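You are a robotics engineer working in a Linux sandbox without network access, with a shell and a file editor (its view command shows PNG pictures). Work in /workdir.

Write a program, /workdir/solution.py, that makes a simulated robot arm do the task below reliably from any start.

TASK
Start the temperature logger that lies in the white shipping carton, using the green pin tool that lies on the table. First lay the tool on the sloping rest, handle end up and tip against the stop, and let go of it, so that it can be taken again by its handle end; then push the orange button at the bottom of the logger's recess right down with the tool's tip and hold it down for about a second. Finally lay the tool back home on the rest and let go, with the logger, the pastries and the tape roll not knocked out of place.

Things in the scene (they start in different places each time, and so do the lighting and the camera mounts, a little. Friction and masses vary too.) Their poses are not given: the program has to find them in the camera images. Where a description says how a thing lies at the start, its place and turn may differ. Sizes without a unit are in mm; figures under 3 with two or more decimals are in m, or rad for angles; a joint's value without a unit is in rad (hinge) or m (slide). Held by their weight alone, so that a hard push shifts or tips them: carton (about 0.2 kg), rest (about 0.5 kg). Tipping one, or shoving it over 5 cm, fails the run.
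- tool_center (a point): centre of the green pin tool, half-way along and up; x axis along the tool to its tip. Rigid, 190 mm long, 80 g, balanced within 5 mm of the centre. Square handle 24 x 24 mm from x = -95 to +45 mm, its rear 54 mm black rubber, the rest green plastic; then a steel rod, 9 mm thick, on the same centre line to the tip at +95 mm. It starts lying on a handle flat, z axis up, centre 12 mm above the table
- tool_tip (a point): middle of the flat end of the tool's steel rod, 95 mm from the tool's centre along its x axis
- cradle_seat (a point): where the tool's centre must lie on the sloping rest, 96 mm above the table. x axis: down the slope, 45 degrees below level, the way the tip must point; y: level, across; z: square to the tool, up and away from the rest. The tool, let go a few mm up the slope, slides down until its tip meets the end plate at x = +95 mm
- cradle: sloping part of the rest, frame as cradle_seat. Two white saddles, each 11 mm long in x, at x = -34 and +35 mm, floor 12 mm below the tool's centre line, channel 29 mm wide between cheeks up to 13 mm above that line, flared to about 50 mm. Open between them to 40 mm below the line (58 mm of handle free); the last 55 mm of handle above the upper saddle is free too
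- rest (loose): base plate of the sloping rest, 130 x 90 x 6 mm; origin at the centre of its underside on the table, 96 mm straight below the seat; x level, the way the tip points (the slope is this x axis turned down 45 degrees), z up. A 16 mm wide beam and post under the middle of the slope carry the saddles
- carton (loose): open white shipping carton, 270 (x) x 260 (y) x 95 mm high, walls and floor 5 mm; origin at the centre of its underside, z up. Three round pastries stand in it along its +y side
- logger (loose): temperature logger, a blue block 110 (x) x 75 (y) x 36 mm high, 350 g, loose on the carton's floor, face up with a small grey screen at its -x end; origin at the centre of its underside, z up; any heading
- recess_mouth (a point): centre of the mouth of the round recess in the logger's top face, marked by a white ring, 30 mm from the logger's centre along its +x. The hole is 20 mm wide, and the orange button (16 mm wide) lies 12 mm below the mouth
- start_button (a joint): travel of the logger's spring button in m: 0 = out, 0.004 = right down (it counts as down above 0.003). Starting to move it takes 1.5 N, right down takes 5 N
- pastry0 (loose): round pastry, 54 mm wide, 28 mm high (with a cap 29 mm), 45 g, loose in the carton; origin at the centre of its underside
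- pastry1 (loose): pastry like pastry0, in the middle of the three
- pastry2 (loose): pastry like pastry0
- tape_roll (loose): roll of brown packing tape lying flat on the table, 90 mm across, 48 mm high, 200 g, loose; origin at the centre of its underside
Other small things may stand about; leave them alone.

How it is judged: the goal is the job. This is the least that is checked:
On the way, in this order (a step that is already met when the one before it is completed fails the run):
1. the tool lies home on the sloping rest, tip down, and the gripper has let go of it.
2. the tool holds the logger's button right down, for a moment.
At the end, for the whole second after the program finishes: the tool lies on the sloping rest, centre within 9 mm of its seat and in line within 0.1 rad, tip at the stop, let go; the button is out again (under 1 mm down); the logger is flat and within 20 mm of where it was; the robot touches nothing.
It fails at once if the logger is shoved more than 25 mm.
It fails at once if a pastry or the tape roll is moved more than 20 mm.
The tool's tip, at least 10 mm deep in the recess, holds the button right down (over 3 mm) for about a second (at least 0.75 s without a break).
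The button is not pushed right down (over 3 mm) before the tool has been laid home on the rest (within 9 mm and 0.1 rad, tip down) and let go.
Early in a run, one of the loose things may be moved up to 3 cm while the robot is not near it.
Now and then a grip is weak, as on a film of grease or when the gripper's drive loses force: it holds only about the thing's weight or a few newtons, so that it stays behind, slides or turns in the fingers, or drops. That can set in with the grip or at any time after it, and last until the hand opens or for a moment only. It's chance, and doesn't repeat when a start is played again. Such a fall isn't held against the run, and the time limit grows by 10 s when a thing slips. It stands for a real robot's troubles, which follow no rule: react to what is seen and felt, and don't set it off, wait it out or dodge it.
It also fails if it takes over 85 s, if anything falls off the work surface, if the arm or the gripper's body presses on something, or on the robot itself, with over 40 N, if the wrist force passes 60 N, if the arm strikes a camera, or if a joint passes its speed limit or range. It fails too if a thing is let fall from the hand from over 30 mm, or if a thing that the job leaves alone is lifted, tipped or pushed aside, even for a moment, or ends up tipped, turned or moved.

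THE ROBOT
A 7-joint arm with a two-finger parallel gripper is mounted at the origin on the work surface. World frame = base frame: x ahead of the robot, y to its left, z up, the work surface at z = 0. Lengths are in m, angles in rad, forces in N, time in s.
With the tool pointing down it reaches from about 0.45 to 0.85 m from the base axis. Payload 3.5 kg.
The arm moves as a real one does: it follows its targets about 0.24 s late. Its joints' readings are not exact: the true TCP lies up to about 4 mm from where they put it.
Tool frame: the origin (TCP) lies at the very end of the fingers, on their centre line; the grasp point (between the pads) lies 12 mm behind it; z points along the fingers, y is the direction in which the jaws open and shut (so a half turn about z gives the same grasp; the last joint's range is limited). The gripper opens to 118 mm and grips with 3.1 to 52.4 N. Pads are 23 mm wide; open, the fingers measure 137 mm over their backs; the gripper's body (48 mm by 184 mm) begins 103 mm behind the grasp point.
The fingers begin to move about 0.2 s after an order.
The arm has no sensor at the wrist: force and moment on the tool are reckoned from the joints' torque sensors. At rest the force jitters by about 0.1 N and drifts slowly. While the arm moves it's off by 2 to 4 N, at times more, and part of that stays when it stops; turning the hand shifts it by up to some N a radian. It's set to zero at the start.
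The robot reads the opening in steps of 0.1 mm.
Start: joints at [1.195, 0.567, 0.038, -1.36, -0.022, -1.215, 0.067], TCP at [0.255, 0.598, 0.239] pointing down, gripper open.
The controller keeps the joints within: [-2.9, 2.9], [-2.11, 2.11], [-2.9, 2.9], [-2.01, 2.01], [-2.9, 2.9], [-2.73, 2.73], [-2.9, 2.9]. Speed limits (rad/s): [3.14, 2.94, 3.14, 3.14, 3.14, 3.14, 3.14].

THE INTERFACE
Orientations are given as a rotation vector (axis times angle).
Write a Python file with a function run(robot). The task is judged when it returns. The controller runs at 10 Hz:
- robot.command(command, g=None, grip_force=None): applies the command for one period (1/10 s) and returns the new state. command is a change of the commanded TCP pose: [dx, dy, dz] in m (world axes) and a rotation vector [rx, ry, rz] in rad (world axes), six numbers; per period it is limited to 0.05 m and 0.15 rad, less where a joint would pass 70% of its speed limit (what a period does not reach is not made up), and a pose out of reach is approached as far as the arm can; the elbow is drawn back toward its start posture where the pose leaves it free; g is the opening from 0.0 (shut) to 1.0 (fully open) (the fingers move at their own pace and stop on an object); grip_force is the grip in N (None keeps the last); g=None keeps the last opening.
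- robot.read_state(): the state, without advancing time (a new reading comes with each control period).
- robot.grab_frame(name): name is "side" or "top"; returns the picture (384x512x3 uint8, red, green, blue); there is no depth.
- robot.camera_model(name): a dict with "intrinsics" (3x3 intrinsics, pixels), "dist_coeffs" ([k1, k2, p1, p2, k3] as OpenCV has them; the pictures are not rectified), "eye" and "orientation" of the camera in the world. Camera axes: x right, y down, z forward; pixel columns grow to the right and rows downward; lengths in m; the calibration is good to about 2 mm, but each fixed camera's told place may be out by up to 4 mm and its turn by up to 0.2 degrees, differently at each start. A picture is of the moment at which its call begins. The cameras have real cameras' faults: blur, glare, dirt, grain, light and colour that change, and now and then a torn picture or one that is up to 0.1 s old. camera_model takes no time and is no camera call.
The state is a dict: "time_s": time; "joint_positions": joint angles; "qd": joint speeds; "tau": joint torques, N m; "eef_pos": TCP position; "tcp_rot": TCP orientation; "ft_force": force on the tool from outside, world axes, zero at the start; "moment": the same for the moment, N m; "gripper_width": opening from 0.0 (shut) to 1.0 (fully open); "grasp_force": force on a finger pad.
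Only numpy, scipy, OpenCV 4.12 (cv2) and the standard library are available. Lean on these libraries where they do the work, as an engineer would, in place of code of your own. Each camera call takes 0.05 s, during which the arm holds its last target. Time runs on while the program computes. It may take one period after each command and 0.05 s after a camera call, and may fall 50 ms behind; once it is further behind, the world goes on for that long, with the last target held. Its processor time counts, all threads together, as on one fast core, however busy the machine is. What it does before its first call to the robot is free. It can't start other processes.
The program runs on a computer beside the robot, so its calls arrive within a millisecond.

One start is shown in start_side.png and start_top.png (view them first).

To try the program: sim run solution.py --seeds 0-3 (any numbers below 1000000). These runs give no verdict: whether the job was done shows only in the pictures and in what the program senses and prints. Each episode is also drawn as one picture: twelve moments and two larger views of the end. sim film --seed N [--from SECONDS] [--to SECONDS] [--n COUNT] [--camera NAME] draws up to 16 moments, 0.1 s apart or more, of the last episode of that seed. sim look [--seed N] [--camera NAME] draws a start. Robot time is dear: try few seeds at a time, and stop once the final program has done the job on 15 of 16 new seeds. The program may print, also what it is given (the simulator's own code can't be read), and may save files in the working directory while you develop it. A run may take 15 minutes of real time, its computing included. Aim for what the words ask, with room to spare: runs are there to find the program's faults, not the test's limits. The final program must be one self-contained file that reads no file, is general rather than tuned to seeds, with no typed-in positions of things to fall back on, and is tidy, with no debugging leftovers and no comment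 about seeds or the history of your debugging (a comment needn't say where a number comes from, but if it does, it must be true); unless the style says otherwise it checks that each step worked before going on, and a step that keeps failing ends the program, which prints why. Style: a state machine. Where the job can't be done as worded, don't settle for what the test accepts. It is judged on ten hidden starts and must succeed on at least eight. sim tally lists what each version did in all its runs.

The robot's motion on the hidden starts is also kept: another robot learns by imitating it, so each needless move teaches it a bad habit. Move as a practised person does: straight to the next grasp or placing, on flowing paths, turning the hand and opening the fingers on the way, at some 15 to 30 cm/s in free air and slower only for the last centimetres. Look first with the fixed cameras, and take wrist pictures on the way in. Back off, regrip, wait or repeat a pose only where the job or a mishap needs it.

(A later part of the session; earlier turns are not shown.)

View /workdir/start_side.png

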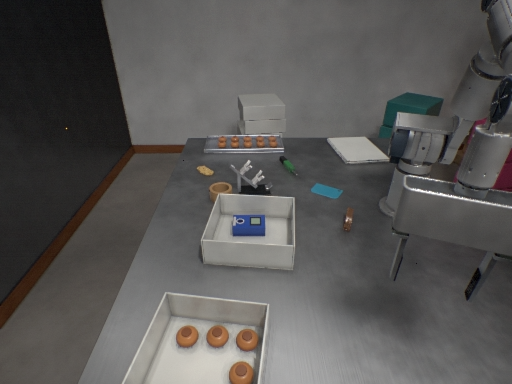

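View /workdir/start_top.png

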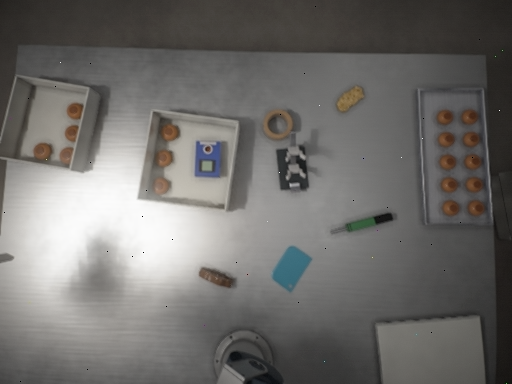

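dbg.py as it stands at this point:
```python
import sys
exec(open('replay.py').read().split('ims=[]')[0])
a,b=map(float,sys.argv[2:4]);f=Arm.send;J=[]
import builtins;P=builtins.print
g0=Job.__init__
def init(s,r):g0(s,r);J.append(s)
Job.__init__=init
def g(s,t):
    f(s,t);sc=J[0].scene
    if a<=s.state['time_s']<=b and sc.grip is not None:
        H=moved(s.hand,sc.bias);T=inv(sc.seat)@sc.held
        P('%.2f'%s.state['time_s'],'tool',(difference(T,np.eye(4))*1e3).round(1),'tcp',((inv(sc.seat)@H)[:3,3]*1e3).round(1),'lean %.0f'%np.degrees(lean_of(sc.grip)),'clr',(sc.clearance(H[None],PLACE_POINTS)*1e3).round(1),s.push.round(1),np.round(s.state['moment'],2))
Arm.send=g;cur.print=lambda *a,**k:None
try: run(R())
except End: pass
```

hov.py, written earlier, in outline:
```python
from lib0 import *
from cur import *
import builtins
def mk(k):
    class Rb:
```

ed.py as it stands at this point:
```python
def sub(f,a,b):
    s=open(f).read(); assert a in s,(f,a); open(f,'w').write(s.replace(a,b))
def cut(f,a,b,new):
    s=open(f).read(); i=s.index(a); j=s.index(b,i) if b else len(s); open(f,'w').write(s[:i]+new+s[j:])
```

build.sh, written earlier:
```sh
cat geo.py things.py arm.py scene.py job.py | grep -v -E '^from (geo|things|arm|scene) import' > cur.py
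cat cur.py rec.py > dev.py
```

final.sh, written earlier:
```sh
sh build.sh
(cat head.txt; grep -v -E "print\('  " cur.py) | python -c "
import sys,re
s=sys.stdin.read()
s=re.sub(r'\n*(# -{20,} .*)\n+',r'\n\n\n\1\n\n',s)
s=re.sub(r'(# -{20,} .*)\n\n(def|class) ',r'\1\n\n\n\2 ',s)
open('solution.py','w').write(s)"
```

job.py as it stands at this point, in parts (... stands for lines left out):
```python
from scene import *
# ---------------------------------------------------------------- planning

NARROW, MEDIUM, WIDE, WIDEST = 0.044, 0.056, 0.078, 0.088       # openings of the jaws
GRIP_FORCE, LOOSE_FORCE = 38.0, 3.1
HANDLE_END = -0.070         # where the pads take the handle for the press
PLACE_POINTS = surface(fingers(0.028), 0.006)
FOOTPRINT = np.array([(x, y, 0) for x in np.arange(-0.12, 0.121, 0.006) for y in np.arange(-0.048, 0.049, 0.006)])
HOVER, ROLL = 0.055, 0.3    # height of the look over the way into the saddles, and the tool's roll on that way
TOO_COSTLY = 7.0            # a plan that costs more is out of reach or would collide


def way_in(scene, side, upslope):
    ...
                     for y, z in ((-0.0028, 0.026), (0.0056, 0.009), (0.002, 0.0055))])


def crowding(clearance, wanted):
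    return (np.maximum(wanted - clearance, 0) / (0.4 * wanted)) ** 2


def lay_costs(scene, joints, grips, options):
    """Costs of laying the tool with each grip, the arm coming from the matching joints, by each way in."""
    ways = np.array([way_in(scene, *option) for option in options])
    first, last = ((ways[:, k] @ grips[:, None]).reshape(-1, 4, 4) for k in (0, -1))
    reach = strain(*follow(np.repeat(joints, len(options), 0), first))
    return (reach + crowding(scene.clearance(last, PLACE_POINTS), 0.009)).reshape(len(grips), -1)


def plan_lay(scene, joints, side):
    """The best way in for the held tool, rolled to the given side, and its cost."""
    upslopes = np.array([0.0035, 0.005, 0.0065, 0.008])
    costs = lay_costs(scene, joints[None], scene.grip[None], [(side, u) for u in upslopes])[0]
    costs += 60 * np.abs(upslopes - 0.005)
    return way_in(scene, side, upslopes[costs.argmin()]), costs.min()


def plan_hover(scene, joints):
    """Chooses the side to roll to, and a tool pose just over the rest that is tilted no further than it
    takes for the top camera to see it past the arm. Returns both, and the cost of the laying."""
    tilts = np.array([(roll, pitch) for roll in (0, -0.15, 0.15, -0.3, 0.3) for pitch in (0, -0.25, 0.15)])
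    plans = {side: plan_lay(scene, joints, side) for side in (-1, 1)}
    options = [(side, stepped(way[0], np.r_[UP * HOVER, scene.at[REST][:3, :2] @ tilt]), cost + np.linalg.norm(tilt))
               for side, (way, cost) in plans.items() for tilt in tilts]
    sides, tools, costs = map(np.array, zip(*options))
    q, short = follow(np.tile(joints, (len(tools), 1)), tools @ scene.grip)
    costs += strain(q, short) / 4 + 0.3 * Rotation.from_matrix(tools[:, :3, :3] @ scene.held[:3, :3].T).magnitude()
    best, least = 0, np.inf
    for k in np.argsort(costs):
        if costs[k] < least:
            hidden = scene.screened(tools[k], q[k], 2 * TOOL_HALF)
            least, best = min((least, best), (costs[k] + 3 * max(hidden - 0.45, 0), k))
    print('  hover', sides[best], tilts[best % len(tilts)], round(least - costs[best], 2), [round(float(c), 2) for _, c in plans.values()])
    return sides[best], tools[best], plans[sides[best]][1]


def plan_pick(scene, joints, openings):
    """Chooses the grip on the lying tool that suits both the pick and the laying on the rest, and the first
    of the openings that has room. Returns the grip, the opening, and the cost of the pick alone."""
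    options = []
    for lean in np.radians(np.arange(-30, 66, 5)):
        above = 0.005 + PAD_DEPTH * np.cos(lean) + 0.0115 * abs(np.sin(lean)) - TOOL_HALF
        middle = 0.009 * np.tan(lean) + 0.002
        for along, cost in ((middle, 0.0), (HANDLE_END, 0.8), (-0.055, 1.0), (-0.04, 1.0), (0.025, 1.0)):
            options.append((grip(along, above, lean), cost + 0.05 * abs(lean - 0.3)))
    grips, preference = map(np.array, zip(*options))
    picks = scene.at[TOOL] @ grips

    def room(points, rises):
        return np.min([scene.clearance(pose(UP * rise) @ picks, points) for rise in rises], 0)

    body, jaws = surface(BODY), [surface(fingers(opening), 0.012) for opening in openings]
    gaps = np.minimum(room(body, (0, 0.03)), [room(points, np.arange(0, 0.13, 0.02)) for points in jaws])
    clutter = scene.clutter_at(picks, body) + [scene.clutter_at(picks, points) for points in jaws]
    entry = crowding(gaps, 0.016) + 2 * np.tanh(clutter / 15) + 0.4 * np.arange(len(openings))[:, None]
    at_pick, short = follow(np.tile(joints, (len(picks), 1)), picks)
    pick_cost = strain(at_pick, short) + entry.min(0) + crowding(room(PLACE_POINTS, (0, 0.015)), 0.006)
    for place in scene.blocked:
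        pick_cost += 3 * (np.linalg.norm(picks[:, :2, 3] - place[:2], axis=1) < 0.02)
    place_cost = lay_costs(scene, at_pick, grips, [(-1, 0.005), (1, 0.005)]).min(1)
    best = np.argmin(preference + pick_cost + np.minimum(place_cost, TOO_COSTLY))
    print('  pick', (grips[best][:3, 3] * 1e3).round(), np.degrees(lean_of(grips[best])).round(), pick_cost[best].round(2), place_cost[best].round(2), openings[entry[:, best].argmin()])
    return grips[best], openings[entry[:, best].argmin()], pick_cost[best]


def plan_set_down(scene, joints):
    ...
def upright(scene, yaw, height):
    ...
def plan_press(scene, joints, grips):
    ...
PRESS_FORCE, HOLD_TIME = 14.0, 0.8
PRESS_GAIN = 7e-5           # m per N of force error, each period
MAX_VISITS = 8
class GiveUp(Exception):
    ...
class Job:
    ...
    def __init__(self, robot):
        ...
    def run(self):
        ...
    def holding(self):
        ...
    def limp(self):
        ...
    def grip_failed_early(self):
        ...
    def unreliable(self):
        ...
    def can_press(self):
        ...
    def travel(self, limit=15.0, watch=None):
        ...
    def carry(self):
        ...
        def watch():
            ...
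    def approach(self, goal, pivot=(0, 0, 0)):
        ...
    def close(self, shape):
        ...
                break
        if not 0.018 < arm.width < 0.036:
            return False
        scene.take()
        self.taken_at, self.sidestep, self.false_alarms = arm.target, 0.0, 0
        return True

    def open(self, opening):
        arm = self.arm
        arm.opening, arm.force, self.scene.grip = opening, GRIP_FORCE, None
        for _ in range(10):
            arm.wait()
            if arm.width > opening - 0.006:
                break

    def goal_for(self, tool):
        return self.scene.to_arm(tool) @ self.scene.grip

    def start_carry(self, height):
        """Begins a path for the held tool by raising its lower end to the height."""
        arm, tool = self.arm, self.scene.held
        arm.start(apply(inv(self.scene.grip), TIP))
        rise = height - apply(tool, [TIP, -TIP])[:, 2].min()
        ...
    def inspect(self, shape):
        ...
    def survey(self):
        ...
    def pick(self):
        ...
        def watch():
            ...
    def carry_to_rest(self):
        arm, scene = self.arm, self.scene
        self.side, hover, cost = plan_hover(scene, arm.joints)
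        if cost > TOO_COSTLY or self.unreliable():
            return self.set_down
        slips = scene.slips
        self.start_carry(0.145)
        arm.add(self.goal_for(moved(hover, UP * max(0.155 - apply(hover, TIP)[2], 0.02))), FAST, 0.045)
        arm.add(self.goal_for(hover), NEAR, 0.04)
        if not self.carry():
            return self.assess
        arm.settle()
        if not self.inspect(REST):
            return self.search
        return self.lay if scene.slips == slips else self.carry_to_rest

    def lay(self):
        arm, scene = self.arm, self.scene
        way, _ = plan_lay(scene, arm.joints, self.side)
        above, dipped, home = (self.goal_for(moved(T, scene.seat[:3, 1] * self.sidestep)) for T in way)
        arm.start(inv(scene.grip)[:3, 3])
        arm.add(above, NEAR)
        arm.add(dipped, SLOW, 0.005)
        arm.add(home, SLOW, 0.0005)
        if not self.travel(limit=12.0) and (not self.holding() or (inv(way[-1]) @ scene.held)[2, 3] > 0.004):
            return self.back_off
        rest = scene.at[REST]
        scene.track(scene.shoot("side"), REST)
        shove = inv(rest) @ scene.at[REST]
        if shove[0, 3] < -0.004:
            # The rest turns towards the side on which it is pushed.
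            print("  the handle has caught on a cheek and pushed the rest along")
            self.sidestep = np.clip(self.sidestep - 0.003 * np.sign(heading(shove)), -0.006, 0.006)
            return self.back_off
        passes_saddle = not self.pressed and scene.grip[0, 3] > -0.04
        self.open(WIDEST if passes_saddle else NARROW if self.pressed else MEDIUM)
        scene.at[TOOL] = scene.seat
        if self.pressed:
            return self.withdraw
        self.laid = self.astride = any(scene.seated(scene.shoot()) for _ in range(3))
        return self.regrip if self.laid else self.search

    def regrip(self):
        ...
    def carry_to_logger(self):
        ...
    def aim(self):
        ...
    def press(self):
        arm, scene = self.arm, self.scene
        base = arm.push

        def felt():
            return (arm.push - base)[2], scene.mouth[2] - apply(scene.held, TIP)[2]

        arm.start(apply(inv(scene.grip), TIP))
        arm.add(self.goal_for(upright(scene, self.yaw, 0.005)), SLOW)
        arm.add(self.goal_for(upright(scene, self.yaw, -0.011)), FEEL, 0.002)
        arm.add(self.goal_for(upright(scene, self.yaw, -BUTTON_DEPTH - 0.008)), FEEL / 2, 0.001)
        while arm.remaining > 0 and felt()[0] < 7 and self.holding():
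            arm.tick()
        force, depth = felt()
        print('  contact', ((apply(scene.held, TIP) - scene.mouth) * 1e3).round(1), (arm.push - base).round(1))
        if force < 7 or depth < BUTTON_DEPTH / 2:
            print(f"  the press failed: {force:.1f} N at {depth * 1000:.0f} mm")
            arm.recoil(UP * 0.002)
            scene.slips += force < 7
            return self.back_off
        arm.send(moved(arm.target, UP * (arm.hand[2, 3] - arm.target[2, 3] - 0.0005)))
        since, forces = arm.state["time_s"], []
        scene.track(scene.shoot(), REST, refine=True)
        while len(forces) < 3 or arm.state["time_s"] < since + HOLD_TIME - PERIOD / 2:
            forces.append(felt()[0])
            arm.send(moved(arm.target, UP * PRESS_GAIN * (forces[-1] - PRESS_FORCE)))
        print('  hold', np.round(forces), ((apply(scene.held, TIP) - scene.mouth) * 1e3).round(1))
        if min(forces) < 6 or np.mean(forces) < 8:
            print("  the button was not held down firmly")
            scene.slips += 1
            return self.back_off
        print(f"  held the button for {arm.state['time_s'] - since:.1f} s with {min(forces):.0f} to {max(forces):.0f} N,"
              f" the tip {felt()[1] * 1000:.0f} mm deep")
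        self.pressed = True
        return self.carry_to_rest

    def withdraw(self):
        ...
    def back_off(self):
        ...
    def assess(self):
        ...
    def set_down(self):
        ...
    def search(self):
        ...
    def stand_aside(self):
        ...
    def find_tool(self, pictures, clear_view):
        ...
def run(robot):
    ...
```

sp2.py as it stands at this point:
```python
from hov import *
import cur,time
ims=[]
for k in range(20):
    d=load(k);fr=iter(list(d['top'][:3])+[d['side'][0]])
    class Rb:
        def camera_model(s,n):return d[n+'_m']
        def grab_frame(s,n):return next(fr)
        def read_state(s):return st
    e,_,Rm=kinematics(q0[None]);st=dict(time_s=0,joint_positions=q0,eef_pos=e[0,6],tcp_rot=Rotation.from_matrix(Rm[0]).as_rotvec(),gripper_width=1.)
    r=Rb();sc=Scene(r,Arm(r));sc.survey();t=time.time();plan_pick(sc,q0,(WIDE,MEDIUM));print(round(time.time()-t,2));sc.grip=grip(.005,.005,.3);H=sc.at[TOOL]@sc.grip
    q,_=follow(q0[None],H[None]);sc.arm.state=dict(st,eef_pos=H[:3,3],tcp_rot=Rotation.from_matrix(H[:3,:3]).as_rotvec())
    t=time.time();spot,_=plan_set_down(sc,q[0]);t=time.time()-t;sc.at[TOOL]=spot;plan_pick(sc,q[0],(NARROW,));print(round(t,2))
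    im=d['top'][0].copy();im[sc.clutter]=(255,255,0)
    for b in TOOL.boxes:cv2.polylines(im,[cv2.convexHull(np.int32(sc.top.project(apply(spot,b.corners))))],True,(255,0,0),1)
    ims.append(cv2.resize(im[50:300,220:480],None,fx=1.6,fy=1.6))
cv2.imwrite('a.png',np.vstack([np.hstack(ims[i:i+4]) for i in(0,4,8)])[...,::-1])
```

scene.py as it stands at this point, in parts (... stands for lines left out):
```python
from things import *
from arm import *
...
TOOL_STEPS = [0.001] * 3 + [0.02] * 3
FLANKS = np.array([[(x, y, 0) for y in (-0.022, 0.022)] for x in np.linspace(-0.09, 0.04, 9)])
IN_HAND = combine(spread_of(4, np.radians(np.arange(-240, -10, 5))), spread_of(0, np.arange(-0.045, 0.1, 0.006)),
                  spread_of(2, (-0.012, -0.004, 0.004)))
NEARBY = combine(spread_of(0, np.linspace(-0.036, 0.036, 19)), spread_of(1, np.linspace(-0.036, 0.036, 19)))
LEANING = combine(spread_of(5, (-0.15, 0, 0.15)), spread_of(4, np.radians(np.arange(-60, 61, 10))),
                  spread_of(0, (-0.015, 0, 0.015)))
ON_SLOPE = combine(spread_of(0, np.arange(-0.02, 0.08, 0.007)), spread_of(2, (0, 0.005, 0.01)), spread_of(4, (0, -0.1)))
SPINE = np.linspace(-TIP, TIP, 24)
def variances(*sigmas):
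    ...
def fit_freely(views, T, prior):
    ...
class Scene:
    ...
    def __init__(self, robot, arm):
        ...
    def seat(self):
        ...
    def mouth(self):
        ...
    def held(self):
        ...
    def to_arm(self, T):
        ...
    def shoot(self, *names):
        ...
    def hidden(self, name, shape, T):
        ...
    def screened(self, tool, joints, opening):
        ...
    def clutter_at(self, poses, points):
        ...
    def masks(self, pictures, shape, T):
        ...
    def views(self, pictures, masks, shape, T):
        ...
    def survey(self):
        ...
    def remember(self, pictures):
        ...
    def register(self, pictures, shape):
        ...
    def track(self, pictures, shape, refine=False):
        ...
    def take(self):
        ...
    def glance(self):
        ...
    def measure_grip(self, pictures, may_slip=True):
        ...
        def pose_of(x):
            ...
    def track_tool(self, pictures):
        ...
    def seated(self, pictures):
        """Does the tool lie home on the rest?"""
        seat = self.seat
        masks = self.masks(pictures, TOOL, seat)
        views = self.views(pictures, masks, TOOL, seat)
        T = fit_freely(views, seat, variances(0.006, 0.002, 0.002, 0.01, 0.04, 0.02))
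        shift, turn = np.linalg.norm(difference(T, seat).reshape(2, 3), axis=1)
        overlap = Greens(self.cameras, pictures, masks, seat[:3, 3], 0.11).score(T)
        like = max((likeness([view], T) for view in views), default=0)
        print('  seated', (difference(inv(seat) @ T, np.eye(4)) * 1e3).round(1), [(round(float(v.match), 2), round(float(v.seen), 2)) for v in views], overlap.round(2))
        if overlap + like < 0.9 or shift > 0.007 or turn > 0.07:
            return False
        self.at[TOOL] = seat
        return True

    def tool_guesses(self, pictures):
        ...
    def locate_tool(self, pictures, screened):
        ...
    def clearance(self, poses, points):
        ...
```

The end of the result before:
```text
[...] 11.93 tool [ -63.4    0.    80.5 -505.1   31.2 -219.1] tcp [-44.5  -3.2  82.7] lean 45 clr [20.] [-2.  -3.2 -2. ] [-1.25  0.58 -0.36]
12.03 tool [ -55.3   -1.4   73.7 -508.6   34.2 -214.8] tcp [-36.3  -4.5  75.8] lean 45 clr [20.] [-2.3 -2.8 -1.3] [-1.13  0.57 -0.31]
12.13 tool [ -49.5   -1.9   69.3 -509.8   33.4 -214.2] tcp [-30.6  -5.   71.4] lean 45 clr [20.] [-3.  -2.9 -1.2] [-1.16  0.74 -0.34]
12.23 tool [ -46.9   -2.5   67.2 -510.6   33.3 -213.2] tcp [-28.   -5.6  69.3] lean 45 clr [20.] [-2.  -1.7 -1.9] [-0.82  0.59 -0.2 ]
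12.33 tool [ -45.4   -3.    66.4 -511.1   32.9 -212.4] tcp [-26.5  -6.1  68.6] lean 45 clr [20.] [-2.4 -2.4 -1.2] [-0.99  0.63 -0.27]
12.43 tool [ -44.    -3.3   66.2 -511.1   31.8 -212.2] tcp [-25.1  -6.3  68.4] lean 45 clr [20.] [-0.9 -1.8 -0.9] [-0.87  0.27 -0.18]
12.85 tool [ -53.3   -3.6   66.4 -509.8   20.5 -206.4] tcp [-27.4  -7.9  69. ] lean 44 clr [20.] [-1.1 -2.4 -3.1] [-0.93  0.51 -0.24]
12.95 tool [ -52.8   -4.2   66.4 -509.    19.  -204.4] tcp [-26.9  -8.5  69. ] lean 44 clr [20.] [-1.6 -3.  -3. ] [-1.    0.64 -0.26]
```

```bash
cd /workdir; export OPENBLAS_NUM_THREADS=1; python dbg.py 17206 13 16 | tail -30; cat > win.py <<'E'
from hov import *
sc=mk(0)
P=surface(fingers(.024)+fingers(.044),.006)
for lean in (-30,-15,0,15,25,35,40,45,50,55):
    l=np.radians(lean);above = 0.005 + PAD_DEPTH * np.cos(l) + 0.0115 * abs(np.sin(l)) - TOOL_HALF
    al=np.arange(-.03,.03,.001);G=np.array([grip(a,above,l) for a in al]);w=way_in(sc,1,0.0065)
    r=[sc.clearance(T@G,P) for T in w];c=np.min(r,0);o=sc.clearance(w[-1]@G,PLACE_POINTS)
    ok=al[c>.0025]*1e3
    print(lean,'best',al[c.argmax()].round(3),(c.max()*1e3).round(1),ok[[0,-1]] if len(ok) else None,'old best',al[o.argmax()].round(3),(o.max()*1e3).round(1),'nominal',round(9*np.tan(l)+2,1),[round(float(x[c.argmax()]*1e3),1) for x in r])
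E
python win.py; ls -t logs | head -30
```

```text
13.05 tool [ -52.1   -3.9   63.  -493.2   19.8 -193.4] tcp [-26.2  -8.   65.4] lean 44 clr [20.] [-2.3 -1.3 -1.2] [-0.69  0.56 -0.16]
13.15 tool [ -48.2   -2.8   55.8 -461.2   20.8 -163.5] tcp [-22.2  -6.1  58. ] lean 44 clr [20.] [-2.  -2.5 -1.3] [-0.89  0.61 -0.31]
13.25 tool [ -38.6   -2.9   47.7 -419.    14.5 -123.2] tcp [-12.4  -5.3  49.8] lean 44 clr [20.] [-2.8 -3.1 -1.7] [-0.98  0.76 -0.41]
13.35 tool [ -28.6   -3.6   39.4 -376.1    9.   -80.1] tcp [-2.3 -4.9 41.4] lean 44 clr [20.] [-3.2 -1.  -1. ] [-0.54  0.74 -0.31]
13.45 tool [ -20.7   -4.4   32.8 -342.8    5.7  -44.6] tcp [ 5.6 -4.9 34.7] lean 44 clr [20.] [-3.5 -2.1  0.4] [-0.88  0.65 -0.47]
13.55 tool [ -16.2   -4.7   28.2 -322.6    4.9  -22. ] tcp [10.1 -4.6 30. ] lean 44 clr [16.7] [-2.2 -2.5 -1. ] [-0.8   0.46 -0.39]
13.65 tool [ -13.7   -3.5   24.3 -311.5    5.    -9.9] tcp [12.6 -3.2 26. ] lean 44 clr [12.3] [-1.1 -2.2 -1.3] [-0.65  0.31 -0.3 ]
13.75 tool [ -10.6   -1.1   20.9 -305.4    2.4   -5. ] tcp [15.7 -0.7 22.7] lean 44 clr [7.9] [-1.3 -3.  -0.4] [-0.88  0.28 -0.38]
13.85 tool [  -6.8    1.5   17.9 -300.6   -3.    -5.4] tcp [19.5  1.9 19.9] lean 44 clr [4.6] [-2.  -3.1  0.5] [-1.01  0.35 -0.46]
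13.95 tool [  -5.3    3.5   14.8 -299.5   -4.9   -4.2] tcp [21.   4.  16.8] lean 44 clr [1.7] [-3.2 -0.6 -2.4] [-0.2   0.78 -0.32]
14.05 tool [  -6.5    4.8   11.9 -299.2   -2.8   -2. ] tcp [19.8  5.3 13.9] lean 44 clr [1.4] [-4.  -1.5 -0.4] [-0.37  1.01 -0.42]
14.15 tool [  -7.2    4.7   10.1 -299.6   -2.1    0.6] tcp [19.1  5.4 12. ] lean 44 clr [2.2] [-4.3 -1.8 -0.4] [-0.36  1.1  -0.43]
14.25 tool [  -7.9    4.2    8.3 -300.1   -1.1    3.5] tcp [18.4  4.9 10.2] lean 44 clr [2.9] [-6.6 -3.   5.8] [-0.31  1.67 -0.44]
-30 best 0.005 11.0 [-3. 15.] old best 0.005 11.0 nominal -3.2 [12.1, 11.0, 11.0]
-15 best 0.007 14.1 [-5. 19.] old best 0.007 14.3 nominal -0.4 [14.8, 14.8, 14.1]
0 best 0.007 17.5 [-7. 21.] old best 0.007 17.5 nominal 2.0 [17.5, 17.5, 17.5]
15 best 0.007 14.1 [-5. 19.] old best 0.007 14.3 nominal 4.4 [14.8, 14.8, 14.1]
25 best 0.008 12.5 [-3. 18.] old best 0.008 12.5 nominal 6.2 [12.9, 12.5, 12.5]
35 best 0.009 9.8 [ 0. 17.] old best 0.009 10.0 nominal 8.3 [12.6, 10.7, 9.8]
40 best 0.01 8.6 [ 1. 16.] old best 0.01 8.6 nominal 9.6 [12.6, 9.5, 8.6]
45 best 0.012 7.4 [ 5. 16.] old best 0.012 7.4 nominal 11.0 [12.2, 7.4, 7.4]
50 best 0.013 6.0 [ 9. 16.] old best 0.013 6.1 nominal 12.7 [12.1, 6.4, 6.0]
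55 best 0.015 3.7 [11. 17.] old best 0.015 4.1 nominal 14.9 [10.9, 4.6, 3.7]
17206.pkl
96346.pkl
28489.pkl
30495.pkl
67933.pkl
11139.pkl
19204.pkl
47886.pkl
95719.pkl
85244.pkl
24692.pkl
84764.pkl
4254.pkl
5731.pkl
71273.pkl
44492.pkl
15106.pkl
21565.pkl
65431.pkl
88097.pkl
11867.pkl
```

```bash
cd /workdir; export OPENBLAS_NUM_THREADS=1; python - <<'E'
from ed import *
cut('job.py','def lay_costs','def plan_hover','''def lay_costs(scene, joints, grips, options, doubt=0.0):
    """Costs of laying the tool with each grip, the arm coming from the matching joints, by each way in.
    `doubt` is taken off the room that the fingers have between the saddles."""
    ways = np.array([way_in(scene, *option) for option in options])
    first, dipped, last = ((ways[:, k] @ grips[:, None]).reshape(-1, 4, 4) for k in range(3))
    reach = strain(*follow(np.repeat(joints, len(options), 0), first))
    room = np.minimum(scene.clearance(dipped, PLACE_POINTS), scene.clearance(last, PLACE_POINTS)) - doubt
    return (reach + crowding(room, 0.009) + 4 * crowding(room, 0.0055)).reshape(len(grips), -1)


def plan_lay(scene, joints, side):
    """The best way in for the held tool, rolled to the given side, and its cost."""
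    upslopes = np.array([0.0035, 0.005, 0.0065, 0.008, 0.0095])
    costs = lay_costs(scene, joints[None], scene.grip[None], [(side, u) for u in upslopes])[0]
    costs += 60 * np.abs(upslopes - 0.005)
    return way_in(scene, side, upslopes[costs.argmin()]), costs.min()


''')
sub('job.py',"[(-1, 0.005), (1, 0.005)]).min(1)","[(-1, 0.006), (1, 0.006)], doubt=0.0025).min(1)")
sub('job.py',"middle = 0.009 * np.tan(lean) + 0.002","middle = 0.006 + 0.0055 * np.tan(lean) * abs(np.tan(lean))")
E
sh build.sh; python sp2.py | grep -v spot | awk 'NR%4==1' ; python dbg.py 17206 0 0; python replay.py 17206 a.png | head -8; git status 2>/dev/null | head -1; sed -i 's/^import cur,time/import cur,time/' sp2.py; cat replay.py | head -40
```

```text
  pick [-63.   0.  -0.] 35.0 0.2 0.47 0.078
  pick [-62.   0.   0.] 40.0 0.26 1.0 0.078
  pick [16.  0. -0.] 35.0 0.39 0.15 0.078
  pick [16.  0. -0.] 35.0 0.32 0.84 0.078
  pick [16.  0. -0.] 35.0 0.0 0.67 0.078
  pick [-62.   0.   1.] 45.0 0.28 0.19 0.078
  pick [-61.   0.   2.] 50.0 0.0 0.0 0.078
  pick [-60.   0.   2.] 55.0 0.17 0.17 0.078
  pick [14.  0. -1.] 30.0 0.0 0.02 0.078
  pick [14.  0. -1.] 30.0 0.0 0.14 0.078
  pick [-63.   0.  -0.] 35.0 0.14 0.17 0.078
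  pick [-62.   0.   0.] 40.0 0.0 0.0 0.078
  pick [11.  0. -3.] 20.0 0.0 0.0 0.078
  pick [16.  0. -0.] 35.0 0.0 0.95 0.078
  pick [-59.   0.   3.] 65.0 0.0 0.0 0.078
  pick [14.  0. -1.] 30.0 0.0 0.1 0.078
  pick [-66.   0.  -3.] 20.0 0.0 0.0 0.078
  pick [-62.   0.   1.] 45.0 0.0 0.0 0.078
  pick [-63.   0.  -0.] 35.0 2.13 1.15 0.078
  pick [18.  0.  0.] 40.0 0.0 1.42 0.078
  (frame off by 8)
  (frame off by 6)
  (frame off by 5)
  (frame off by 4)
  (frame off by 3)
  (frame off by 3)
  (frame off by 3)
  (frame off by 4)
  (frame off by 8)
  0.0 s  survey
  0.2 s  pick
  pick [-63.   0.  -0.] 35.0 0.14 0.69 0.078
  (frame off by 8)
  patch top 0.91 0.2 [-35.  24.]
  track T ['top'] 0.95 0.95 548.0 [0. 0.]
     -> [-0.3 -0. ] 0.01 0.95 False
  (frame off by 6)
# offline: feed a recorded run to the current code for as long as it makes the same calls
import sys,pickle,numpy as np,cv2
import cur
from cur import *
np.set_printoptions(suppress=True,linewidth=200)
L=[e for e in pickle.load(open('logs/%s.pkl'%sys.argv[1],'rb'))]
class End(Exception):pass
class R:
    def __init__(s): s.i=0;s.st=L[0][1]
    def nxt(s,kind,name=None):
        j=s.i
        while j<len(L) and not(L[j][0]==kind and (name is None or L[j][1]==name)):
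            if L[j][0]=='cmd': return None
            j+=1
        if j>=len(L): raise End
        s.i=j+1;return L[j]
    def read_state(s):
        if s.i<len(L) and L[s.i][0]=='state': s.st=L[s.i][1];s.i+=1
        return s.st
    def camera_model(s,n): return [e[2] for e in L if e[0]=='model' and e[1]==n][0]
    def grab_frame(s,n):
        e=s.nxt('frame',n)
        if e: return e[2]
        c=[(abs(k-s.i),k) for k,e in enumerate(L) if e[0]=='frame' and e[1]==n];print('  (frame off by %d)'%min(c)[0]);return L[min(c)[1]][2]
    def command(s,c,g=None,grip_force=None): s.st=s.nxt('cmd')[3];return s.st
ims=[]
def snap(s,pics,T,tag):
    m=s.masks(pics,TOOL,T)
    for n,p in pics.items():
        cam=s.cameras[n];o=(cam.project(T[:3,3])-32).astype(int).clip(0,(448,320));z=6
        c=cv2.resize(p[o[1]:o[1]+64,o[0]:o[0]+64],None,fx=z,fy=z,interpolation=cv2.INTER_CUBIC)
        mm=cv2.resize(m[n][o[1]:o[1]+64,o[0]:o[0]+64],None,fx=z,fy=z,interpolation=0)
        cv2.drawContours(c,cv2.findContours(mm,cv2.RETR_LIST,cv2.CHAIN_APPROX_NONE)[0],-1,(255,255,0),1)
        for b in TOOL.boxes:
            uv=(cam.project(apply(T,b.corners))-o+.5)*z-.5
            cv2.polylines(c,[cv2.convexHull(np.int32(uv))],True,(255,0,0),1)
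        cv2.putText(c,'%s %.1f'%(tag,s.arm.state['time_s']),(5,20),0,.6,(0,255,255),2);ims.append(c)
def wrap(name,get):
    f=getattr(Scene,name)
    def g(s,p,**k):
```

```bash
cd /workdir; export OPENBLAS_NUM_THREADS=1; cat > st.py <<'E'
import pickle,glob,cur,sys
from cur import *
np.set_printoptions(suppress=True,linewidth=200,precision=2)
cur.print=lambda *a,**k:None
for f in sorted(glob.glob('logs/*.pkl')):
    L=pickle.load(open(f,'rb'));F=[(i,e) for i,e in enumerate(L) if e[0]=='frame'];it=iter(F)
    class Rb:
        st=L[0][1]
        def camera_model(s,n):return [e[2] for e in L if e[0]=='model' and e[1]==n][0]
        def grab_frame(s,n):return next(it)[1][2]
        def read_state(s):return s.st
    r=Rb();sc=Scene(r,Arm(r))
    try: sc.survey()
    except Exception as e: print(f,'old');continue
    C=[(i,e) for i,e in enumerate(L) if e[0]=='cmd']
    # first look after the first opening, and the last look
    k=next((b[0] for a,b in zip(C,C[1:]) if a[1][2]==0 and b[1][2]),None)
    if k is None: continue
    fs=[x for x in F if x[0]>k][:2]
    for tag,ff in(('first',fs),('last',F[-2:])):
        if len(ff)<2 or ff[0][1][1]==ff[1][1][1]:continue
        sc.arm.state=[e[3] for i,e in C if i<ff[0][0]][-1]
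        P={e[1]:clean(e[2]) for _,e in ff};sc.track(P,REST)
        seat=sc.seat;g=Greens(sc.cameras,P,sc.masks(P,TOOL,seat),seat[:3,3],.11);o=g.overlap(seat@ON_SLOPE)[0]
        res=[];R0=sc.at[REST]
        for d in(0,.012,.02,.035,.05):
            sc.at[REST]=moved(R0,-seat[:3,0]*d);res.append(int(sc.seated(P)))
        sc.at[REST]=R0
        print(f,tag,'%.2f best %.2f at %.0f'%(g.score(seat),o.max(),ON_SLOPE[o.argmax(),0,3]*1e3),g.count,res)
E
python st.py
```

```bash
cd /workdir; ls pics | tail -12
```

```text
logs/11139.pkl last 0.88 best 0.89 at 8 264 [1, 1, 0, 1, 0]
logs/11867.pkl first 0.71 best 0.71 at -6 69 [1, 1, 1, 0, 0]
logs/11867.pkl last 0.85 best 0.85 at 1 265 [1, 0, 0, 1, 0]
logs/15106.pkl first 0.93 best 0.93 at -6 241 [1, 1, 1, 0, 0]
logs/15106.pkl last 0.90 best 0.91 at 1 254 [1, 0, 0, 0, 0]
logs/17206.pkl first 0.00 best 0.00 at -20 58 [0, 0, 0, 0, 0]
logs/17206.pkl last 0.69 best 0.81 at 1 231 [1, 1, 0, 0, 0]
logs/19204.pkl last 0.58 best 0.75 at 22 272 [1, 0, 0, 0, 0]
logs/21565.pkl first 0.76 best 0.86 at 8 78 [1, 1, 1, 0, 0]
logs/21565.pkl last 0.84 best 0.92 at -6 135 [1, 1, 0, 0, 0]
logs/24692.pkl last 0.91 best 0.91 at 1 310 [1, 0, 1, 1, 0]
logs/28489.pkl first 0.91 best 0.92 at 1 296 [1, 0, 1, 1, 0]
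logs/28489.pkl last 0.86 best 0.89 at 8 303 [1, 0, 0, 1, 0]
logs/30495.pkl first 0.72 best 0.91 at 8 61 [1, 1, 0, 0, 0]
logs/30495.pkl last 0.84 best 0.86 at 8 239 [1, 0, 1, 0, 0]
logs/4254.pkl first 0.92 best 0.92 at 8 350 [1, 0, 0, 1, 0]
logs/4254.pkl last 0.90 best 0.91 at 1 341 [1, 0, 0, 1, 0]
logs/44492.pkl first 0.89 best 0.88 at -6 80 [1, 1, 1, 0, 0]
logs/44492.pkl last 0.86 best 0.87 at 8 304 [1, 0, 0, 0, 0]
logs/47886.pkl first 0.64 best 0.64 at 1 119 [1, 1, 1, 1, 0]
logs/47886.pkl last 0.46 best 0.47 at -13 269 [0, 1, 1, 1, 0]
logs/5731.pkl first 0.87 best 0.88 at 1 101 [1, 1, 0, 0, 0]
logs/5731.pkl last 0.86 best 0.89 at 8 370 [1, 0, 0, 1, 0]
logs/65431.pkl first 0.88 best 0.91 at -13 81 [1, 1, 1, 0, 0]
logs/65431.pkl last 0.89 best 0.91 at -13 81 [1, 1, 1, 0, 0]
logs/67933.pkl first 0.77 best 0.93 at 15 73 [1, 0, 0, 0, 0]
logs/67933.pkl last 0.85 best 0.87 at 8 221 [1, 0, 0, 0, 0]
logs/71273.pkl first 0.82 best 0.91 at 15 166 [1, 1, 1, 0, 0]
logs/71273.pkl last 0.95 best 0.95 at 1 256 [1, 0, 0, 1, 1]
logs/84764.pkl first 0.85 best 0.88 at 1 332 [1, 0, 1, 1, 0]
logs/84764.pkl last 0.90 best 0.94 at 8 329 [1, 0, 0, 1, 1]
logs/85244.pkl first 0.86 best 0.87 at 8 102 [1, 0, 1, 0, 0]
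logs/85244.pkl last 0.90 best 0.91 at 8 338 [1, 0, 0, 1, 0]
logs/88097.pkl first 0.91 best 0.93 at -6 94 [1, 1, 1, 0, 0]
logs/88097.pkl last 0.92 best 0.92 at 8 99 [1, 1, 1, 0, 0]
logs/95719.pkl first 0.85 best 0.87 at 15 120 [1, 1, 1, 1, 0]
logs/95719.pkl last 0.85 best 0.85 at 8 323 [1, 0, 0, 1, 0]
logs/96346.pkl first 0.89 best 0.92 at 8 383 [1, 0, 1, 1, 1]
logs/96346.pkl last 0.90 best 0.94 at 1 376 [1, 0, 0, 1, 1]
```

```text
film_57_100.png
film_57_101.png
film_57_102.png
film_57_103.png
film_58_103.png
look_1.png
look_2.png
part_0_2.png
part_1_3.png
part_2_15.png
part_3_103.png
part_4_103.png
```

```bash
cd /workdir; export OPENBLAS_NUM_THREADS=1; python - <<'E'
from ed import *
sub('scene.py',"""        overlap = Greens(self.cameras, pictures, masks, seat[:3, 3], 0.11).score(T)
""","""        greens = Greens(self.cameras, pictures, masks, seat[:3, 3], 0.11)
        overlap = greens.score(T)
        elsewhere = greens.overlap(seat @ ON_SLOPE[np.abs(ON_SLOPE[:, 0, 3]) > 0.018])[0].max()
""")
sub('scene.py',"if overlap + like < 0.9 or shift","if overlap + like < 0.9 or elsewhere > overlap + 0.08 or shift")
sub('scene.py',"for v in views], overlap.round(2))","for v in views], overlap.round(2), elsewhere.round(2))")
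E
sh build.sh; python st.py
```

```text
logs/11139.pkl last 0.88 best 0.89 at 8 264 [1, 1, 0, 0, 0]
logs/11867.pkl first 0.71 best 0.71 at -6 69 [1, 1, 1, 0, 0]
logs/11867.pkl last 0.85 best 0.85 at 1 265 [1, 0, 0, 0, 0]
logs/15106.pkl first 0.93 best 0.93 at -6 241 [1, 1, 1, 0, 0]
logs/15106.pkl last 0.90 best 0.91 at 1 254 [1, 0, 0, 0, 0]
logs/17206.pkl first 0.00 best 0.00 at -20 58 [0, 0, 0, 0, 0]
logs/17206.pkl last 0.69 best 0.81 at 1 231 [1, 1, 0, 0, 0]
logs/19204.pkl last 0.58 best 0.75 at 22 272 [1, 0, 0, 0, 0]
logs/21565.pkl first 0.76 best 0.86 at 8 78 [1, 0, 0, 0, 0]
logs/21565.pkl last 0.84 best 0.92 at -6 135 [1, 1, 0, 0, 0]
logs/24692.pkl last 0.91 best 0.91 at 1 310 [1, 0, 0, 0, 0]
logs/28489.pkl first 0.91 best 0.92 at 1 296 [1, 0, 1, 0, 0]
logs/28489.pkl last 0.86 best 0.89 at 8 303 [1, 0, 0, 0, 0]
logs/30495.pkl first 0.72 best 0.91 at 8 61 [1, 0, 0, 0, 0]
logs/30495.pkl last 0.84 best 0.86 at 8 239 [1, 0, 1, 0, 0]
logs/4254.pkl first 0.92 best 0.92 at 8 350 [1, 0, 0, 0, 0]
logs/4254.pkl last 0.90 best 0.91 at 1 341 [1, 0, 0, 0, 0]
logs/44492.pkl first 0.89 best 0.88 at -6 80 [1, 1, 1, 0, 0]
logs/44492.pkl last 0.86 best 0.87 at 8 304 [1, 0, 0, 0, 0]
logs/47886.pkl first 0.64 best 0.64 at 1 119 [1, 1, 0, 0, 0]
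logs/47886.pkl last 0.46 best 0.47 at -13 269 [0, 1, 1, 1, 0]
logs/5731.pkl first 0.87 best 0.88 at 1 101 [1, 1, 0, 0, 0]
logs/5731.pkl last 0.86 best 0.89 at 8 370 [1, 0, 0, 0, 0]
logs/65431.pkl first 0.88 best 0.91 at -13 81 [1, 1, 1, 0, 0]
logs/65431.pkl last 0.89 best 0.91 at -13 81 [1, 1, 1, 0, 0]
logs/67933.pkl first 0.77 best 0.93 at 15 73 [1, 0, 0, 0, 0]
logs/67933.pkl last 0.85 best 0.87 at 8 221 [1, 0, 0, 0, 0]
logs/71273.pkl first 0.82 best 0.91 at 15 166 [1, 0, 0, 0, 0]
logs/71273.pkl last 0.95 best 0.95 at 1 256 [1, 0, 0, 0, 0]
logs/84764.pkl first 0.85 best 0.88 at 1 332 [1, 0, 1, 0, 0]
logs/84764.pkl last 0.90 best 0.94 at 8 329 [1, 0, 0, 0, 0]
logs/85244.pkl first 0.86 best 0.87 at 8 102 [1, 0, 1, 0, 0]
logs/85244.pkl last 0.90 best 0.91 at 8 338 [1, 0, 0, 0, 0]
logs/88097.pkl first 0.91 best 0.93 at -6 94 [1, 1, 1, 0, 0]
logs/88097.pkl last 0.92 best 0.92 at 8 99 [1, 1, 1, 0, 0]
logs/95719.pkl first 0.85 best 0.87 at 15 120 [1, 1, 1, 1, 0]
logs/95719.pkl last 0.85 best 0.85 at 8 323 [1, 0, 0, 0, 0]
logs/96346.pkl first 0.89 best 0.92 at 8 383 [1, 0, 1, 0, 0]
logs/96346.pkl last 0.90 best 0.94 at 1 376 [1, 0, 0, 0, 0]
```

```bash
cd /workdir; export OPENBLAS_NUM_THREADS=1; python - <<'E'
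from ed import *
sub('job.py',"GRIP_FORCE, LOOSE_FORCE = 38.0, 3.1","GRIP_FORCE, LOOSE_FORCE = 38.0, 3.1\nOPEN_FORCE = 12.0           # low, so that a finger cannot wedge itself against the rest")
cut('job.py',"    def open(self, opening):","    def goal_for",'''    def open(self, opening):
        """False if something stops the fingers."""
        arm = self.arm
        arm.opening, arm.force, self.scene.grip = opening, OPEN_FORCE, None
        for _ in range(10):
            arm.wait()
            if arm.width > opening - 0.006:
                return True
        return False

''')
sub('job.py',"""        return self.lay if scene.slips == slips else self.carry_to_rest
""","""        fits = scene.slips == slips and plan_lay(scene, arm.joints, self.side)[1] < TOO_COSTLY
        return self.lay if fits else self.carry_to_rest
""")
sub('job.py',"""        self.open(WIDEST if passes_saddle else NARROW if self.pressed else MEDIUM)
        scene.at[TOOL] = scene.seat
""","""        scene.at[TOOL] = scene.seat
        if not self.open(WIDEST if passes_saddle else NARROW if self.pressed else MEDIUM):
            return self.back_off
""")
cut('job.py','        print(f"  held the button','        self.pressed = True','''        print(f"  held the button for {arm.state['time_s'] - since:.1f} s"
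              f" with {min(forces):.0f} to {max(forces):.0f} N, the tip {felt()[1] * 1000:.0f} mm deep")
''')
E
sh final.sh; sim run dev.py --seeds 103,2 2>&1 | grep -v -E "patch|track|->"
```

```text
seed 103: ran (28.16 s, 1.86 s of it while the program computed)
  peaks (forces smoothed over 0.04 s; joint_speed as a share of its limit): {'wrist_N': 21.43, 'joint_speed': 0.4}
  printed:
    id 17206 []
      0.0 s  survey
      0.2 s  pick
      pick [-63.   0.  -0.] 35.0 0.14 0.69 0.078
      pick [-63.   0.  -0.] 35.0 0.11 0.52 0.078
      held [-0.2  1.3 -0.7 -2.2 -0.2 -0.2  0.1 -0.8 -0.4] [-0.2  1.3 -0.7 -2.2 -0.2 -0.2  0.1 -0.8 -0.4] [0.5 2.4 3.7] [(0.65, 0.67), (0.88, 0.87)] surp 0.6 dice 0.92 0.92
      7.0 s  carry_to_rest
      hover 1 [-0.15 -0.25] 0.0 [0.89, 0.68]
      held [-0.9  4.   4.  -7.6 -0.1 -0.3  0.4  3.1 -0.2] [-0.7  3.8  4.8 -6.6 -0.  -0.9  0.1  2.9 -0.6] [0.6 0.6 1.3] [(0.8, 0.79), (0.89, 0.46)] surp 11.1 dice 0.87 0.88
     10.8 s  lay
      seated [-0.1  0.7  1.9 -1.4  5.7  3. ] [(0.76, 0.37), (0.8, 0.19)] 0.86 0.82
     13.0 s  regrip
      press 60.0 -40.0 0.25
     14.6 s  carry_to_logger
     17.6 s  aim
      held [-0.   0.2 -0.2  1.  -0.   3.5  0.2  1.1  2.2] [-0.6  1.  -0.8  0.6  0.1  2.3  0.3  1.9  2.6] [0.5 0.9 1.1] [(0.81, 0.68), (0.48, 0.26)] surp 6.4 dice 0.82 0.9
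     17.7 s  press
      contact [  1.2   0.  -15.6] [-0.2 -2.8 11.3]
      hold [14. 14. 14. 14. 14. 14.] [  1.6  -0.1 -15.7]
      held the button for 0.8 s with 14 to 14 N, the tip 16 mm deep
     21.1 s  carry_to_rest
      hover -1 [0. 0.] 0.0 [0.0, 0.0]
      held [ 0.3 -0.   0.5 -2.9 -0.  -1.1  0.1  0.2  1.6] [ 0.9 -0.3  0.2 -2.3 -0.  -0.4  0.1 -1.4  1.6] [0.6 0.5 1. ] [(0.85, 0.67), (0.91, 0.54)] surp 4.7 dice 0.9 0.88
     23.8 s  lay
     25.9 s  withdraw
      seated [ -3.   -2.    1.5   0.   -8.4 -26.6] [(0.75, 0.53), (0.95, 0.66)] 0.92 0.81
    Done: the button has been held down and the tool is home.
seed 2: ran (46.8 s, 4.2 s of it while the program computed)
  peaks (forces smoothed over 0.04 s; joint_speed as a share of its limit): {'wrist_N': 27.65, 'joint_speed': 0.41}
  printed:
    id 11867 []
      0.0 s  survey
      0.2 s  pick
      pick [16.  0. -0.] 35.0 0.39 0.15 0.078
      pick [16.  0. -0.] 35.0 0.39 0.15 0.078
      held [ 0.2  0.5 -1.1 -0.6  0.  -0.1  0.   5.6 -0.5] [ 0.2  0.5 -1.1 -0.6  0.  -0.1  0.   5.6 -0.5] [2.3 1.6 3.7] [(0.7, 0.61)] surp 0.6 dice 0.75 0.75
      6.1 s  carry_to_rest
      hover 1 [-0.15  0.  ] 0.0 [0.51, 0.0]
      6.3 s  assess
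      the grip is weak: putting the tool back
      6.6 s  search
      seated [ 0.7 -0.9 -0.1  0.   7.4 -1.6] [(-0.15, 0.5), (-0.03, 0.67)] 0.03 0.05
      7.1 s  pick
      pick [16.  0. -0.] 35.0 0.27 0.15 0.044
      held [ 0.   0.6  0.2 -0.8 -0.  -0.5  0.1  6.7 -0.6] [ 0.   0.6  0.2 -0.8 -0.  -0.5  0.1  6.7 -0.6] [1.6 1.1 3.7] [(0.7, 0.61)] surp 0.8 dice 0.75 0.75
      8.2 s  carry_to_rest
      hover 1 [-0.15  0.  ] 0.0 [0.56, 0.0]
      held [ -0.   -1.6  -1.6   0.2  -0.   -0.5   0.6 -20.3   0.8] [  0.2  -1.5  -1.5   0.3  -0.   -0.8   0.6 -10.    0.5] [0.9 0.6 1.2] [(0.85, 0.77), (0.61, 0.5)] surp 4.0 dice 0.88 0.87
     11.1 s  lay
      seated [  1.6   1.8   1.3  -1.5 -15.6  -4.6] [(0.91, 0.43), (0.52, 0.22)] 0.89 0.84
     13.5 s  regrip
      press 75.0 -80.0 0.39
     15.6 s  carry_to_logger
     19.2 s  aim
      held [ -0.1  -0.1  -0.4   7.8  -0.   -8.2   0.9 -19.9   1.6] [ 0.2 -1.9  0.1  7.3 -0.3 -5.7  0.2 -9.9  0.5] [0.4 1.1 1.1] [(0.93, 0.71), (0.43, 0.58)] surp 33.5 dice 0.68 0.76
      held [-0.1  0.1 -0.4 -0.3 -0.1 -0.4  0.8 22.5  1.5] [-0.1  0.1 -0.4 -0.3 -0.1 -0.4  0.8 20.6  1.5] [0.3 1.  0.8] [(0.92, 0.71), (0.43, 0.58)] surp 0.6 dice 0.76 0.75
     19.6 s  press
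      contact [ 0.9 -0.6 -5.8] [-1.3 -0.3 13.1]
      the press failed: 13.1 N at 6 mm
     21.4 s  back_off
     21.8 s  assess
      held [ 0.1  0.2 -0.2  0.3  0.   0.1 -0.7 -9.3 -2.5] [ 0.1  0.2 -0.2  0.1 -0.1  0.1  0.9 -4.7  0.1] [0.3 0.9 0.7] [(0.94, 0.71), (0.52, 0.63)] surp 0.2 dice 0.71 0.71
     22.3 s  aim
      held [ 0.   0.2 -0.1 -0.2 -0.1  0.1  0.7  1.6  0.5] [ 0.   0.2 -0.1 -0.2 -0.1  0.   0.7  0.8  0.5] [0.3 0.8 0.6] [(0.93, 0.71), (0.53, 0.62)] surp 0.2 dice 0.7 0.7
     22.6 s  press
      contact [ 1.  -0.6 -6. ] [-1.   0.9 16. ]
      the press failed: 16.0 N at 6 mm
     24.5 s  back_off
     24.9 s  assess
      held [ 0.1  0.1 -0.1 -0.1  0.2  0.6 -1.9  2.9 -3.2] [-0.   0.1 -0.1 -0.1 -0.   0.3  1.2  1.8 -0.1] [0.3 0.8 0.6] [(0.93, 0.71), (0.52, 0.6)] surp 0.3 dice 0.67 0.68
     25.4 s  aim
      held [ 0.2  0.2 -0.  -0.8  0.2  0.9 -2.9  5.3 -2.8] [ 0.1  0.3 -0.  -0.5 -0.   0.4  1.3  2.9  0.6] [0.3 0.7 0.6] [(0.94, 0.7), (0.54, 0.59)] surp 1.0 dice 0.72 0.74
     25.7 s  press
      contact [ 0.8 -0.1 -5.8] [-0.7 -1.9 18.2]
      the press failed: 18.2 N at 6 mm
     27.7 s  back_off
     28.1 s  assess
      held [-0.   0.1 -0.1  0.2 -0.  -1.3  0.5  2.  -0.1] [ 0.1  0.1 -0.  -0.2 -0.  -0.6  0.7 -0.1 -0.3] [0.3 0.7 0.6] [(0.93, 0.71), (0.52, 0.61)] surp 2.3 dice 0.74 0.73
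     28.6 s  aim
      held [ 0.2  0.2 -0.  -0.8  0.3  1.2 -5.3 -1.6 -4.1] [-0.   0.3 -0.  -0.5 -0.   0.5  0.7 -0.3 -0.2] [0.3 0.7 0.6] [(0.94, 0.7), (0.55, 0.58)] surp 1.6 dice 0.65 0.67
     28.8 s  press
      contact [ 1.1 -0.3 -5.3] [-3.9  0.8 18.1]
      the press failed: 18.1 N at 5 mm
     30.8 s  back_off
     31.2 s  assess
      held [ 0.1  0.2 -0.   0.3  0.3 -0.4 -6.  -7.5 -3.8] [ 0.   0.2 -0.   0.  -0.  -0.1  0.5 -3.8 -0.2] [0.3 0.7 0.6] [(0.93, 0.7), (0.53, 0.61)] surp -0.4 dice 0.69 0.69
     31.7 s  aim
      held [ 0.2  0.3  0.  -0.7  0.3  0.9 -6.3  5.3 -3.3] [ 0.1  0.4  0.  -0.5 -0.   0.4  0.6  2.7 -0.1] [0.3 0.7 0.6] [(0.93, 0.7), (0.54, 0.58)] surp 1.0 dice 0.68 0.69
     32.0 s  press
      contact [ 0.2  0.4 -4.5] [-1.2 -1.  13.2]
      the press failed: 13.2 N at 5 mm
     33.8 s  back_off
     34.2 s  assess
      held [-0.   0.1 -0.   0.8 -0.  -0.7  1.2  0.6  0.1] [ 0.   0.1 -0.   0.4 -0.  -0.3  1.1 -0.3  0.1] [0.3 0.7 0.6] [(0.93, 0.7), (0.52, 0.58)] surp 0.9 dice 0.75 0.75
     34.7 s  aim
      held [ 0.5  0.5 -0.1 -3.6  0.5  4.5 -9.   5.5 -2.6] [ 0.   1.3  0.1 -2.  -0.   1.6  1.9  9.3  3. ] [0.3 0.7 0.6] [(0.93, 0.7), (0.61, 0.49)] surp 30.7 dice 0.67 0.74
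      held [ 0.5  0.4 -0.1 -0.7 -0.   0.3  0.8  1.6  1. ] [ 0.5  0.4 -0.1 -0.7 -0.   0.3  0.8  1.6  1. ] [0.3 0.7 0.6] [(0.93, 0.69), (0.63, 0.51)] surp 2.1 dice 0.71 0.7
     35.3 s  press
      contact [  0.4  -0.2 -14.5] [1.3 0.5 7.4]
      hold [8. 8. 8. 8. 8. 8.] [  0.3  -0.3 -15.7]
      held the button for 0.8 s with 8 to 8 N, the tip 16 mm deep
     38.7 s  carry_to_rest
      hover -1 [0. 0.] 0.0 [0.0, 0.0]
      held [  0.2  -4.1   1.   -2.4  -0.    6.4  -1.1 -10.8  -1.4] [-1.1 -3.4  4.4 -0.5 -0.1  2.5  1.9 -9.5 -1. ] [0.7 0.5 0.9] [(0.86, 0.66), (0.81, 0.51)] surp 22.5 dice 0.85 0.9
      held [-0.2 -0.5  0.1 -0.6 -0.   0.  -0.4  9.5 -0. ] [-0.2 -0.5  0.1 -0.5 -0.   0.  -0.4  7.9 -0. ] [0.6 0.4 1. ] [(0.89, 0.67), (0.87, 0.5)] surp 1.2 dice 0.91 0.9
     42.4 s  lay
     44.5 s  withdraw
      seated [ -2.2  -1.3   1.5  -1.  -11.9  -0.3] [(0.82, 0.48), (0.83, 0.83)] 0.9 0.81
    Done: the button has been held down and the tool is home.
seed 2 drawn, picture: /workdir/pics/film_60_2.png
seed 103 drawn, picture: /workdir/pics/film_60_103.png
2 run
```

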